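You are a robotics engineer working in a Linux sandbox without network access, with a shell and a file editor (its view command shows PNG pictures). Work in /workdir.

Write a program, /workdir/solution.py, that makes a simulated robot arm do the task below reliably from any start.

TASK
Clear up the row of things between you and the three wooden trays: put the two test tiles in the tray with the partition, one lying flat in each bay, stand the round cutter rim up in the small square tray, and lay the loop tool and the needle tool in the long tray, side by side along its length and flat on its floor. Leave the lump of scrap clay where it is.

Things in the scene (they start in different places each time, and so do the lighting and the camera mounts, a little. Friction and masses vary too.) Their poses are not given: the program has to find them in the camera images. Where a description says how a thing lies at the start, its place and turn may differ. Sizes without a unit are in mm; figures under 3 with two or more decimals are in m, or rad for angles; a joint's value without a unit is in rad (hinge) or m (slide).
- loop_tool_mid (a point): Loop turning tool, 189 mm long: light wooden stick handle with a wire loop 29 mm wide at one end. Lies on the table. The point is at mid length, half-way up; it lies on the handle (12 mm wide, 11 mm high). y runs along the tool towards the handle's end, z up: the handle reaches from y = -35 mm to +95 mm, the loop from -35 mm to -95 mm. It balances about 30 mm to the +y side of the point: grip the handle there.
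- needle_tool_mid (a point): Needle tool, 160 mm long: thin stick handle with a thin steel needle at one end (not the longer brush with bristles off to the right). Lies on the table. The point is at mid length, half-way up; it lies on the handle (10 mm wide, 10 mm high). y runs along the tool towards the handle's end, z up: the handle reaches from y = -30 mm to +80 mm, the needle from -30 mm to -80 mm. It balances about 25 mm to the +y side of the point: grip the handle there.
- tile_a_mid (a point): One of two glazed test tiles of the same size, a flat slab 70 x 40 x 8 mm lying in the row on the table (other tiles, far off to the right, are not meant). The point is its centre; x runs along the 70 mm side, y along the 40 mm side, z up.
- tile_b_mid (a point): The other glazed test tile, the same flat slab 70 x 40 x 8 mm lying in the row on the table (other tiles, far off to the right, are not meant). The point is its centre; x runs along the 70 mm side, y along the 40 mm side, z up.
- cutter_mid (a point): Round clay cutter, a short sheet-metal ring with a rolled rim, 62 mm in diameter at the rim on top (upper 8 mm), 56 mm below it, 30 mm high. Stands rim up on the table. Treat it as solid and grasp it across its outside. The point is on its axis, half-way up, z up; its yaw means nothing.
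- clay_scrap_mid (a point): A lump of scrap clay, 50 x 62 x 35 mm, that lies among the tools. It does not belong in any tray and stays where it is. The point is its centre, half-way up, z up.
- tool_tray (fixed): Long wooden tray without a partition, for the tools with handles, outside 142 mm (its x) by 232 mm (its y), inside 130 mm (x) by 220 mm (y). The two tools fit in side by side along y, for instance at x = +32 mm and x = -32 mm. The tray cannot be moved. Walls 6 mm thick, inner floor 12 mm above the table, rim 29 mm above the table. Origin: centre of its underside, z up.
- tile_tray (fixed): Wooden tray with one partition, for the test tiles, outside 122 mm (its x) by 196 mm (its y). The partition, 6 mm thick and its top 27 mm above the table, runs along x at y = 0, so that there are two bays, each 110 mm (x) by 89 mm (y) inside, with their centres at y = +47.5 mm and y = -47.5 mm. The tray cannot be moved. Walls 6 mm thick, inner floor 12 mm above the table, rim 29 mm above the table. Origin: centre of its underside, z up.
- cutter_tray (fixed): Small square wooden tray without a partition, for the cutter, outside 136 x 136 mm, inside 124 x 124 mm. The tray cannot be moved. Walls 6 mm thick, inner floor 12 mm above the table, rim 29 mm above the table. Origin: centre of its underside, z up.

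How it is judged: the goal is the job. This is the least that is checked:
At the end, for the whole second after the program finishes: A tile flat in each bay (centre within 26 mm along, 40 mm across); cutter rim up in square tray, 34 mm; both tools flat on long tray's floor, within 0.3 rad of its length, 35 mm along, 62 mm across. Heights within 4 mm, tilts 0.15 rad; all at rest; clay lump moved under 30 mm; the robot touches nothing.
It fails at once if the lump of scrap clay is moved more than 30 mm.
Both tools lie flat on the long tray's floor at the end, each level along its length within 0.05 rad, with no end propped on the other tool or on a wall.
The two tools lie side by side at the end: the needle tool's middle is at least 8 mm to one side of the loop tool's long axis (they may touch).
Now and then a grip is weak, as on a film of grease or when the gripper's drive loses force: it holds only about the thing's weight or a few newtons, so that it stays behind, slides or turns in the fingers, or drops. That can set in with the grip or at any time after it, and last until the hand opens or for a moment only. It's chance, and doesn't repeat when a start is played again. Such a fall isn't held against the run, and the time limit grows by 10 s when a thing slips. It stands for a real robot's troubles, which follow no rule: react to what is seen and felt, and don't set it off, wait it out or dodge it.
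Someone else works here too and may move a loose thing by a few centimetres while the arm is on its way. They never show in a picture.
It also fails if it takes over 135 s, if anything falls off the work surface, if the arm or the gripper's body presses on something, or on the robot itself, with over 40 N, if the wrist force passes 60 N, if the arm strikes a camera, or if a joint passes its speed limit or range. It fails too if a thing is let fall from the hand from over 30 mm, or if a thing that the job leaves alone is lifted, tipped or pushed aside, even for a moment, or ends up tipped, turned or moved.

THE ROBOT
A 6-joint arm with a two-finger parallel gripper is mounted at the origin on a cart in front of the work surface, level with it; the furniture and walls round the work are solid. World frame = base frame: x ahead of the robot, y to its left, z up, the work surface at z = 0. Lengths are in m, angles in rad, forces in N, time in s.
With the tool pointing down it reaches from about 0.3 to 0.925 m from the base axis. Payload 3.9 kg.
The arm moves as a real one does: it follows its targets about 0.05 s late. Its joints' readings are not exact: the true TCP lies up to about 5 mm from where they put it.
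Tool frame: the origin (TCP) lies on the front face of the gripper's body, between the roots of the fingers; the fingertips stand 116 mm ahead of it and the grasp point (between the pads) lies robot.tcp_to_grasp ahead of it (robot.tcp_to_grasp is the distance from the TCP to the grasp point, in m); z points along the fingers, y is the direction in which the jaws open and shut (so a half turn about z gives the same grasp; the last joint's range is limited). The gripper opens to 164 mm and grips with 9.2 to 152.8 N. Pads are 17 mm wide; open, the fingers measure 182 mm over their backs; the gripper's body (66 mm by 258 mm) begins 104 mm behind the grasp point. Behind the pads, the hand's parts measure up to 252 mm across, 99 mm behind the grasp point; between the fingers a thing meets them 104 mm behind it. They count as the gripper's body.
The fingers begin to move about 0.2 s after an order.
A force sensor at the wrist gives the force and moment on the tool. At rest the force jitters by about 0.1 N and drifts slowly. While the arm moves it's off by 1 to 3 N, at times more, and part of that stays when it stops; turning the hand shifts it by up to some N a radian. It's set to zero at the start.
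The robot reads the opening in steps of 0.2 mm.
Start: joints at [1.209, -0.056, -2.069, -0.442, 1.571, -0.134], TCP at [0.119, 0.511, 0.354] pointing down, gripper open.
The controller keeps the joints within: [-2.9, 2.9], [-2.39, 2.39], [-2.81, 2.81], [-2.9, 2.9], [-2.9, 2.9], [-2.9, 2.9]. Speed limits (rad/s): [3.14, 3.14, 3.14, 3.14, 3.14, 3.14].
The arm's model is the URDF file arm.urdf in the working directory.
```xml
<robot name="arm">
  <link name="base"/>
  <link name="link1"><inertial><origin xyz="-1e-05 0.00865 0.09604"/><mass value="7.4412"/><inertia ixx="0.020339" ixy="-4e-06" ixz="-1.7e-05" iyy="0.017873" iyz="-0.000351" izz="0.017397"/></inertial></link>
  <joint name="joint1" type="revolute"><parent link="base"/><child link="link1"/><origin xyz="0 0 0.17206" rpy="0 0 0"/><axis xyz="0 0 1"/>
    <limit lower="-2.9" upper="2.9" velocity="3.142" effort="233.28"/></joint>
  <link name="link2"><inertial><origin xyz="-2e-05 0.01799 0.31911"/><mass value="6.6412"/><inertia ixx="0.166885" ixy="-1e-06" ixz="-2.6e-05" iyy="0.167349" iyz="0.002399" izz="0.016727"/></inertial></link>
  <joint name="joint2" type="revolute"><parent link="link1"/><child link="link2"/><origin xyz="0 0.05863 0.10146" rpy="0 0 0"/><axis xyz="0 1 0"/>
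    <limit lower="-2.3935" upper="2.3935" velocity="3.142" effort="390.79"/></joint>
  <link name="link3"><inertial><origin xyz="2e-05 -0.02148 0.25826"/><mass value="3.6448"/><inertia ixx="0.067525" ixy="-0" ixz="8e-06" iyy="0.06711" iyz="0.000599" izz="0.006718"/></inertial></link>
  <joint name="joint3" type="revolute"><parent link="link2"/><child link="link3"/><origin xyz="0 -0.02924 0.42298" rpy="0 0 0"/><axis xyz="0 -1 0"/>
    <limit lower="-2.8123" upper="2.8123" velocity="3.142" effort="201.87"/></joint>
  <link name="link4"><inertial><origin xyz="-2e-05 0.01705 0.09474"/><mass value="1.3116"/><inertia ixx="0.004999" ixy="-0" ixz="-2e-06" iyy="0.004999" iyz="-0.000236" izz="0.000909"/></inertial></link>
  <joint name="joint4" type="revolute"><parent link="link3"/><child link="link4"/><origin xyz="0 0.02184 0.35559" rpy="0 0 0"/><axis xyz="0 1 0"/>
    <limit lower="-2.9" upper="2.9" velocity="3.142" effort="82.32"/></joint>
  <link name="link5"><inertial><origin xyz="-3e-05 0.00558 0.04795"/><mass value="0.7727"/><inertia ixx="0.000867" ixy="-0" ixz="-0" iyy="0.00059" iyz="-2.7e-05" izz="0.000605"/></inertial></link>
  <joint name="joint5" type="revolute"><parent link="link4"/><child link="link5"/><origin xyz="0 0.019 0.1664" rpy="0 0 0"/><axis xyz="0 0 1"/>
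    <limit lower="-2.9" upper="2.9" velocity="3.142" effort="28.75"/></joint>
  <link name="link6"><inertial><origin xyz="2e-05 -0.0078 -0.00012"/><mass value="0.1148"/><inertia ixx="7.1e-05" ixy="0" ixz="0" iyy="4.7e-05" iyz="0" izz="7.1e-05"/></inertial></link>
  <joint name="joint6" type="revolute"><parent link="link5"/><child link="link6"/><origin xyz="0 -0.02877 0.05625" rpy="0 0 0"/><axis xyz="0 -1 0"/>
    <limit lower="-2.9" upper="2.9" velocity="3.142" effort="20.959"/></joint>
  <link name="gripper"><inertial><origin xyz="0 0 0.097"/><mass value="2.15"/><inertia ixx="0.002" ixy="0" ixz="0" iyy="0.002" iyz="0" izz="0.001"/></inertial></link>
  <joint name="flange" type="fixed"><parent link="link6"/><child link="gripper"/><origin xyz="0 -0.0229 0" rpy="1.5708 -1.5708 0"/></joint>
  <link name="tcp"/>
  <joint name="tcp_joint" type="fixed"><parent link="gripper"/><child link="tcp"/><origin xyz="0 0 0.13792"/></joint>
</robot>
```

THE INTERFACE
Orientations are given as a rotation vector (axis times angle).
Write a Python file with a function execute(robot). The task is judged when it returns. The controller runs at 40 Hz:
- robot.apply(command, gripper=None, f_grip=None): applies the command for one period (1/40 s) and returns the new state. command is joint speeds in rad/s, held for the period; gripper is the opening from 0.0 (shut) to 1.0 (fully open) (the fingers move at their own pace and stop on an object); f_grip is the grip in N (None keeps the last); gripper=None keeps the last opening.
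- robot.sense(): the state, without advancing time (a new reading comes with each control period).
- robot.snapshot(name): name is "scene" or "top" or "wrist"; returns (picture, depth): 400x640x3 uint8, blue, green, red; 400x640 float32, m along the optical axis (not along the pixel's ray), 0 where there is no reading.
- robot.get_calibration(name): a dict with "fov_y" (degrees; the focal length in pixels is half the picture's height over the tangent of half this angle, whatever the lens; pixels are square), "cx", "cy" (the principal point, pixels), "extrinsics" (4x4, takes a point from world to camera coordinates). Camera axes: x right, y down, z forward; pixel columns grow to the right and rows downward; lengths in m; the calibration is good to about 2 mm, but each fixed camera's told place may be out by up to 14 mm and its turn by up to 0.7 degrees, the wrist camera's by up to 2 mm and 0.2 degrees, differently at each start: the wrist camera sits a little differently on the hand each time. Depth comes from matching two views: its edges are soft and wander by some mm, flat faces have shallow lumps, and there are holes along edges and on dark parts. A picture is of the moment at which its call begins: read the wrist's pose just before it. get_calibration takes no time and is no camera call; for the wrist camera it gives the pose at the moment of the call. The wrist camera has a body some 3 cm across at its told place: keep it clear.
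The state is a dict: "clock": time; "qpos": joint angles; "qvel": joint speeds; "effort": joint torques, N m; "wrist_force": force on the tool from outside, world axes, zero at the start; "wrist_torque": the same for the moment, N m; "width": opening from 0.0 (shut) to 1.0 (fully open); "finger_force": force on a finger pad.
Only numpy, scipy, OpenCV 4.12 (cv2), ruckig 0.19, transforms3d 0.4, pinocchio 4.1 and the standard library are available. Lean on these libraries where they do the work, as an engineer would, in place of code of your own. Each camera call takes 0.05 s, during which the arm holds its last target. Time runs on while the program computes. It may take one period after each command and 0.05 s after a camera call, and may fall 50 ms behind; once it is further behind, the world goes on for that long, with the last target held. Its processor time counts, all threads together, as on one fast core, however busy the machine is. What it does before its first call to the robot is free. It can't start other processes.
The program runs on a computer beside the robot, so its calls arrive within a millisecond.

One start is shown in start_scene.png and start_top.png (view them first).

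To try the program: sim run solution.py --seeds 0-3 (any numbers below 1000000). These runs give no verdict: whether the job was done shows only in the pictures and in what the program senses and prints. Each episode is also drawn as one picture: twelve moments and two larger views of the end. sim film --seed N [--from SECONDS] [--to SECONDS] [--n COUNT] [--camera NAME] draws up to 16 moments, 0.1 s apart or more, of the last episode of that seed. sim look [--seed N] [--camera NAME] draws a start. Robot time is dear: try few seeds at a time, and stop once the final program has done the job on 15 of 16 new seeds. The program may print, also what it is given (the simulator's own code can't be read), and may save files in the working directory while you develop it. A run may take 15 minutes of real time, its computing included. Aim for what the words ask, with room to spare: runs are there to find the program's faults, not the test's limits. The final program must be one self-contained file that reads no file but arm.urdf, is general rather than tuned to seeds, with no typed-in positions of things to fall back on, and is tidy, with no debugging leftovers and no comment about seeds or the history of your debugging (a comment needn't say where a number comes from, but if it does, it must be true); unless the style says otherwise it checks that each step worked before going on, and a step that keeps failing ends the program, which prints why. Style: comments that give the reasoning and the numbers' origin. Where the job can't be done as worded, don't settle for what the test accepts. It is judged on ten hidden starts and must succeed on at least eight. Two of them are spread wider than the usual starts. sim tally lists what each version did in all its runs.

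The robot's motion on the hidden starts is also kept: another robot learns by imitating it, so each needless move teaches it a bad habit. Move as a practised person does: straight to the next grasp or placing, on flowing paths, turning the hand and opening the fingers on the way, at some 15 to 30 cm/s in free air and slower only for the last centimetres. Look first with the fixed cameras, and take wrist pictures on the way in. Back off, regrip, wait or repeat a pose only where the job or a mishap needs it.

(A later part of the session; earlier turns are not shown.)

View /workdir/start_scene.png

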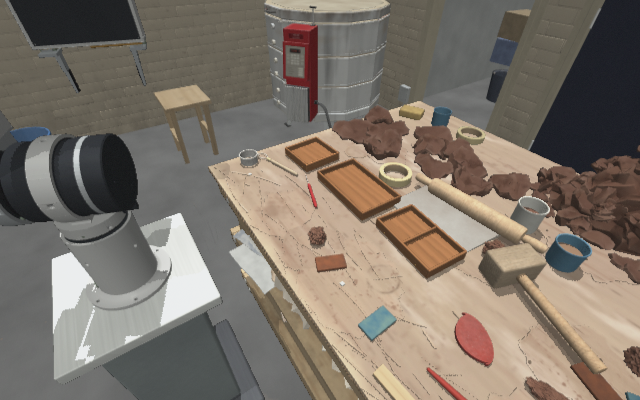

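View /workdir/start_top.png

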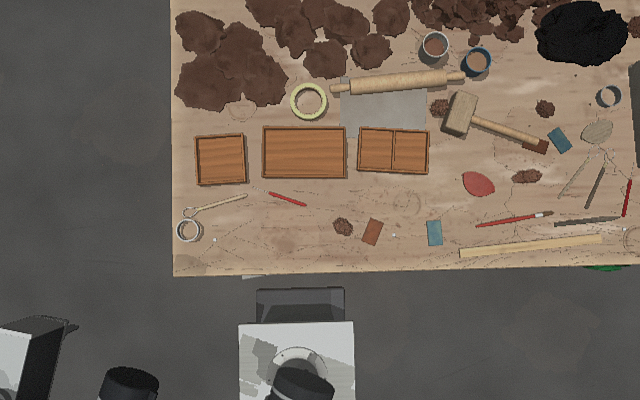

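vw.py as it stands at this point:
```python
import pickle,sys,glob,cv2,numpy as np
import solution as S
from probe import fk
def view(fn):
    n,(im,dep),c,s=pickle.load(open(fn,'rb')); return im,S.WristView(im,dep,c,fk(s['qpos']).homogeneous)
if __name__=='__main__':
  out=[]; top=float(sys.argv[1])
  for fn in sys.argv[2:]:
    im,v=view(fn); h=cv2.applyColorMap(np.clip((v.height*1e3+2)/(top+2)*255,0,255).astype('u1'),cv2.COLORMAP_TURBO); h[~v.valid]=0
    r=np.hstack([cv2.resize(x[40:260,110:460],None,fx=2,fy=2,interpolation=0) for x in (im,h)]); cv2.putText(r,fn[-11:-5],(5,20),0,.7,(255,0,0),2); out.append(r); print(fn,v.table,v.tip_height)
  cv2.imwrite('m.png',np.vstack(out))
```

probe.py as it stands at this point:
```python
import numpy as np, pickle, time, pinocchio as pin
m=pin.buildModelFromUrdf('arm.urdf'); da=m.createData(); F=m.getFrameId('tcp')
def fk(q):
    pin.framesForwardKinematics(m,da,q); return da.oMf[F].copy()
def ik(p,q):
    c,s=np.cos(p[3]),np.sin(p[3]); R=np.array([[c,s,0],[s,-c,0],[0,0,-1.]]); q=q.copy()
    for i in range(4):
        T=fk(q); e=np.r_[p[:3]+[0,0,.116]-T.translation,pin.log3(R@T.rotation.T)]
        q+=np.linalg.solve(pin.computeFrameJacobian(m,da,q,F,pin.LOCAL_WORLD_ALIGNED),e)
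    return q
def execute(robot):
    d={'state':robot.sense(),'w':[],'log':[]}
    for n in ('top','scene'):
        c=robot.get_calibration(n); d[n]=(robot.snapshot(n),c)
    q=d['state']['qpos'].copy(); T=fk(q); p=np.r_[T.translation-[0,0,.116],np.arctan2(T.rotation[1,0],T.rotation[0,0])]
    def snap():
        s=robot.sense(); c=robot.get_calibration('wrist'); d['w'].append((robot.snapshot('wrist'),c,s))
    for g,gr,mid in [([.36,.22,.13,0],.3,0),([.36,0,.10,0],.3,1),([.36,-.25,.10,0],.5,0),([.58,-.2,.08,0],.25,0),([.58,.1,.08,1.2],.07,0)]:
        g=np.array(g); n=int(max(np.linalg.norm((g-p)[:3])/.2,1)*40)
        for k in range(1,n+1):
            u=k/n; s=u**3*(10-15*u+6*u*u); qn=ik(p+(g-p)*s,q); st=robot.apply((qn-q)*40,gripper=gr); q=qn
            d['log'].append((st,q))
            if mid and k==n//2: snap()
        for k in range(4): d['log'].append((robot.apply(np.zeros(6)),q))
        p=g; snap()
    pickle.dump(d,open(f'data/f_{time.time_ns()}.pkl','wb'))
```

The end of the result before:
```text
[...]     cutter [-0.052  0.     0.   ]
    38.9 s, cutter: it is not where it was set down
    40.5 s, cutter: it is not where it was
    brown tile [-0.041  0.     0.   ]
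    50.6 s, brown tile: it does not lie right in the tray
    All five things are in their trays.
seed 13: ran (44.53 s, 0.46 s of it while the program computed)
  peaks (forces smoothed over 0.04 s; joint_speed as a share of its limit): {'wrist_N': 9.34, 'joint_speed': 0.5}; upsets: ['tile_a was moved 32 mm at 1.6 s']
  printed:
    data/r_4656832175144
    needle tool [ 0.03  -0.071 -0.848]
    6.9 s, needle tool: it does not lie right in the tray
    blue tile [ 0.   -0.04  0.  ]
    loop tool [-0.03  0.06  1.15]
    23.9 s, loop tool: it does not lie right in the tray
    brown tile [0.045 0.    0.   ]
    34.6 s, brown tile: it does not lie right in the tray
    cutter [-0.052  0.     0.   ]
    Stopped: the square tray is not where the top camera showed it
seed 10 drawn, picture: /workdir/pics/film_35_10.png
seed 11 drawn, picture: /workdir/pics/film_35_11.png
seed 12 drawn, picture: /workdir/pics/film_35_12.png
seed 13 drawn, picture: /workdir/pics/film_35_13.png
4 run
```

```bash
cd /workdir; awk '$1>22 && $1<27' data/r_4656660078051.txt | cut -c1-140; awk '$1>38 && $1<44' data/r_4656654622987.txt | cut -c1-140; tail -3 data/r_4656832175144.txt; python3 vw.py 70 data/r_4656660078051_02[34].[2-9]*.view $(ls data/r_4656832175144_*.view | tail -1)
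```

View /workdir/m.png

```text
 22.20 find_tray 20ms square tray [615.7 -36.  -91. ] d[ 0.8 -1.3  0. ]
 22.73 touch_down 22ms h 40.0 touch None tz -2.3
 23.43 find_thing 4ms cutter {} tip 75 None
 24.10 find_thing 10ms cutter {} tip 141 [583.1 -34.3  -0. ] d[18.7  0.8  0. ] b 18.2 [-0.287  0.015]
 24.10 lies_right 1ms cutter False [ -1.2 -32.6]
 24.10 choose_grasp 3ms cutter 0.000 -0.05 0.062 0.009
 24.65 find_thing 7ms cutter {} tip 121 None
 24.65 find_thing 5ms cutter {} tip 121 None
 25.35 find_thing 9ms cutter {} tip 142 [582.8 -35.1  -0. ] d[-0.4 -0.8  0. ] b 17.6 [-0.26   0.015]
 25.35 lies_right 1ms cutter False [ -0.4 -33. ]
 25.35 choose_grasp 3ms cutter 0.000 -0.05 0.062 0.009
 25.80 find_thing 6ms cutter {} tip 124 None
 25.80 find_thing 6ms cutter {} tip 124 None
 26.52 find_thing 9ms cutter {} tip 142 [582.6 -34.6  -0. ] d[-0.1  0.5  0. ] b 17.9 [-0.267  0.005]
 26.52 lies_right 1ms cutter False [ -0.9 -33.1]
 26.52 choose_grasp 3ms cutter 0.000 -0.05 0.062 0.009
 26.98 find_thing 5ms cutter {} tip 125 None
 26.98 find_thing 6ms cutter {} tip 125 None
 38.27 touch_down 22ms h 40.0 touch None tz -2.2
 38.98 find_thing 4ms cutter {} tip 73 None
 39.65 find_thing 10ms cutter {} tip 140 [597.3 201.6   0. ] d[13.3 -1.5  0. ] b 18.8 [-0.309 -0.005]
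 39.65 lies_right 1ms cutter False [-0.5 37.9]
 39.65 choose_grasp 3ms cutter 0.000 -0.08 0.062 0.009
 40.17 find_thing 6ms cutter {} tip 119 [595.4 201.7   0. ] d[-1.9  0.1  0. ] b 19.5 [-0.307  0.017]
 40.20 choose_grasp 6ms cutter 0.000 -0.08 0.062 0.009
 40.50 find_thing 6ms cutter {} tip 79 None
 40.50 find_thing 5ms cutter {} tip 79 None
 41.20 find_thing 11ms cutter {} tip 141 [596.5 202.1   0. ] d[1.1 0.4 0. ] b 19.1 [-0.321  0.017]
 41.20 lies_right 1ms cutter False [-0.1 38.8]
 41.20 choose_grasp 4ms cutter 0.000 -0.08 0.062 0.009
 41.67 find_thing 8ms cutter {} tip 120 [594.8 201.2   0. ] d[-1.7 -0.9  0. ] b 19.6 [-0.327  0.028]
 41.70 choose_grasp 6ms cutter 0.000 -0.08 0.062 0.009
 42.00 find_thing 6ms cutter {} tip 78 [593.1 201.7   0. ] d[-1.7  0.4  0. ] b 21.7 [-0.358  0.028]
 42.62 touch_down 23ms h 29.6 touch None tz -2.2
 43.00 pick 123ms width 59.2 f 16.0
 43.75 find_tray 19ms square tray [634.9 199.1  85.9] d[-0.4 -0.4  0. ]
 40.91 touch_down 29ms h 10.0 touch None tz -1.4
 41.26 pick 149ms width 58.7 f 16.0
 43.23 find_tray 20ms square tray None
data/r_4656660078051_023.38.view [-0.00843611  0.000179    0.00114383] 0.07501291542729328
data/r_4656660078051_024.60.view [-0.00759395 -0.00029654  0.000685  ] 0.12053195591163497
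data/r_4656832175144_043.18.view [-0.01383235 -0.00161521  0.0062744 ] 0.07240094131612687
```

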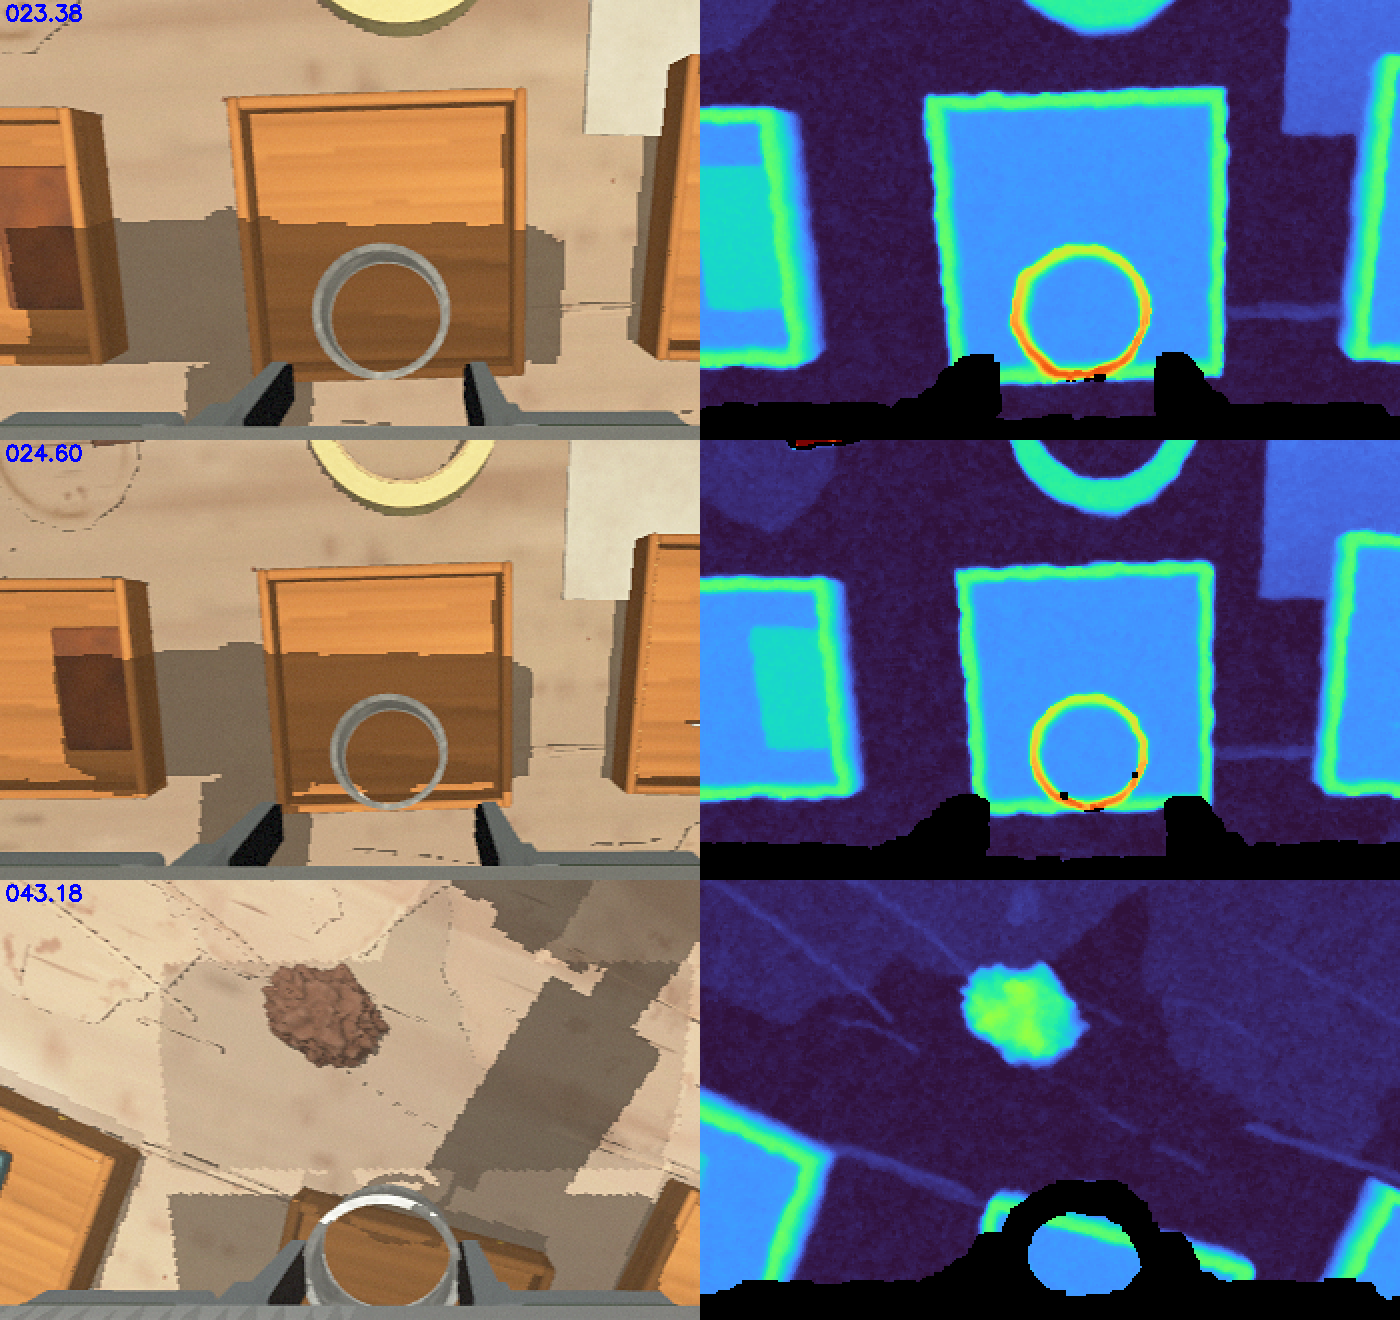

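```bash
cd /workdir; cat > t7.py <<'E'
import vw,glob,re,numpy as np,solution as S,pickle,sys
from probe import fk
f=S.WristView._fit; last=[0]
def g(*a): r=f(*a); last[0]=r; return r
S.WristView._fit=g
tr,th=S.make_job(); N={x.name:x for x in tr+th}; R={}
for txt in sum((glob.glob(p+'/r_*.txt') for p in sys.argv[1:]),[]):
    views=sorted(glob.glob(txt[:-4]+'_*.view')); ts=np.array([float(v[-11:-5]) for v in views]); prev={}
    for l in open(txt):
        m=re.match(r'\s*([\d.]+) find_(thing|tray) \d+ms (.*?) (\{.*\} tip \d+ )?(None|\[(.*?)\])',l)
        if not m: continue
        o=N[m[3]]; held='held' in l
        if m[6]: prev[o.name]=np.array(m[6].split(),float)/[1e3,1e3,57.3]
        if o.name not in prev: continue
        n,(im,dep),c,s=pickle.load(open(views[np.searchsorted(ts,float(m[1]))-1],'rb'))
        v=S.WristView(im,dep,c,fk(s['qpos']).homogeneous,s['width']*.164 if s['finger_force']>5 else None)
        if m[2]=='tray': o.pose=prev[o.name]; v.find_tray(o,.02)
        else: v.find_thing(o,prev[o.name],.03,0 if held else .1,held)
        R.setdefault(o.name+' held'*held,[]).append(last[0][1:])
for k,r in sorted(R.items()):
    r=np.array(r); print('%-17s'%k,len(r),'seen',np.percentile(r[:,0],[0,10,50]).round(2),'right',np.percentile(r[:,1],[0,10,25,50]).round(2))
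E
python3 t7.py data old
```

```text
blue tile         27 seen [0.14 0.85 0.98] right [0.89 0.91 0.92 0.94]
blue tile held    6 seen [0.55 0.56 0.59] right [0.89 0.91 0.93 0.93]
brown tile        34 seen [0.79 0.91 0.98] right [0.86 0.89 0.91 0.92]
brown tile held   8 seen [0.02 0.27 0.57] right [0.   0.54 0.83 0.9 ]
cutter            39 seen [0.  0.8 0.9] right [0.   0.52 0.53 0.57]
long tray         23 seen [0.35 0.47 0.51] right [0.51 0.52 0.65 0.83]
loop tool         41 seen [0.45 0.6  0.67] right [0.76 0.78 0.8  0.83]
loop tool held    7 seen [0.   0.   0.01] right [0. 0. 0. 0.]
needle tool       52 seen [0.58 0.68 0.8 ] right [0.7  0.79 0.81 0.83]
needle tool held  16 seen [0.01 0.33 0.36] right [0.   0.73 0.76 0.77]
square tray       5 seen [0.53 0.55 0.61] right [0.82 0.83 0.83 0.84]
tile tray         14 seen [0.33 0.37 0.59] right [0.73 0.76 0.79 0.82]
```

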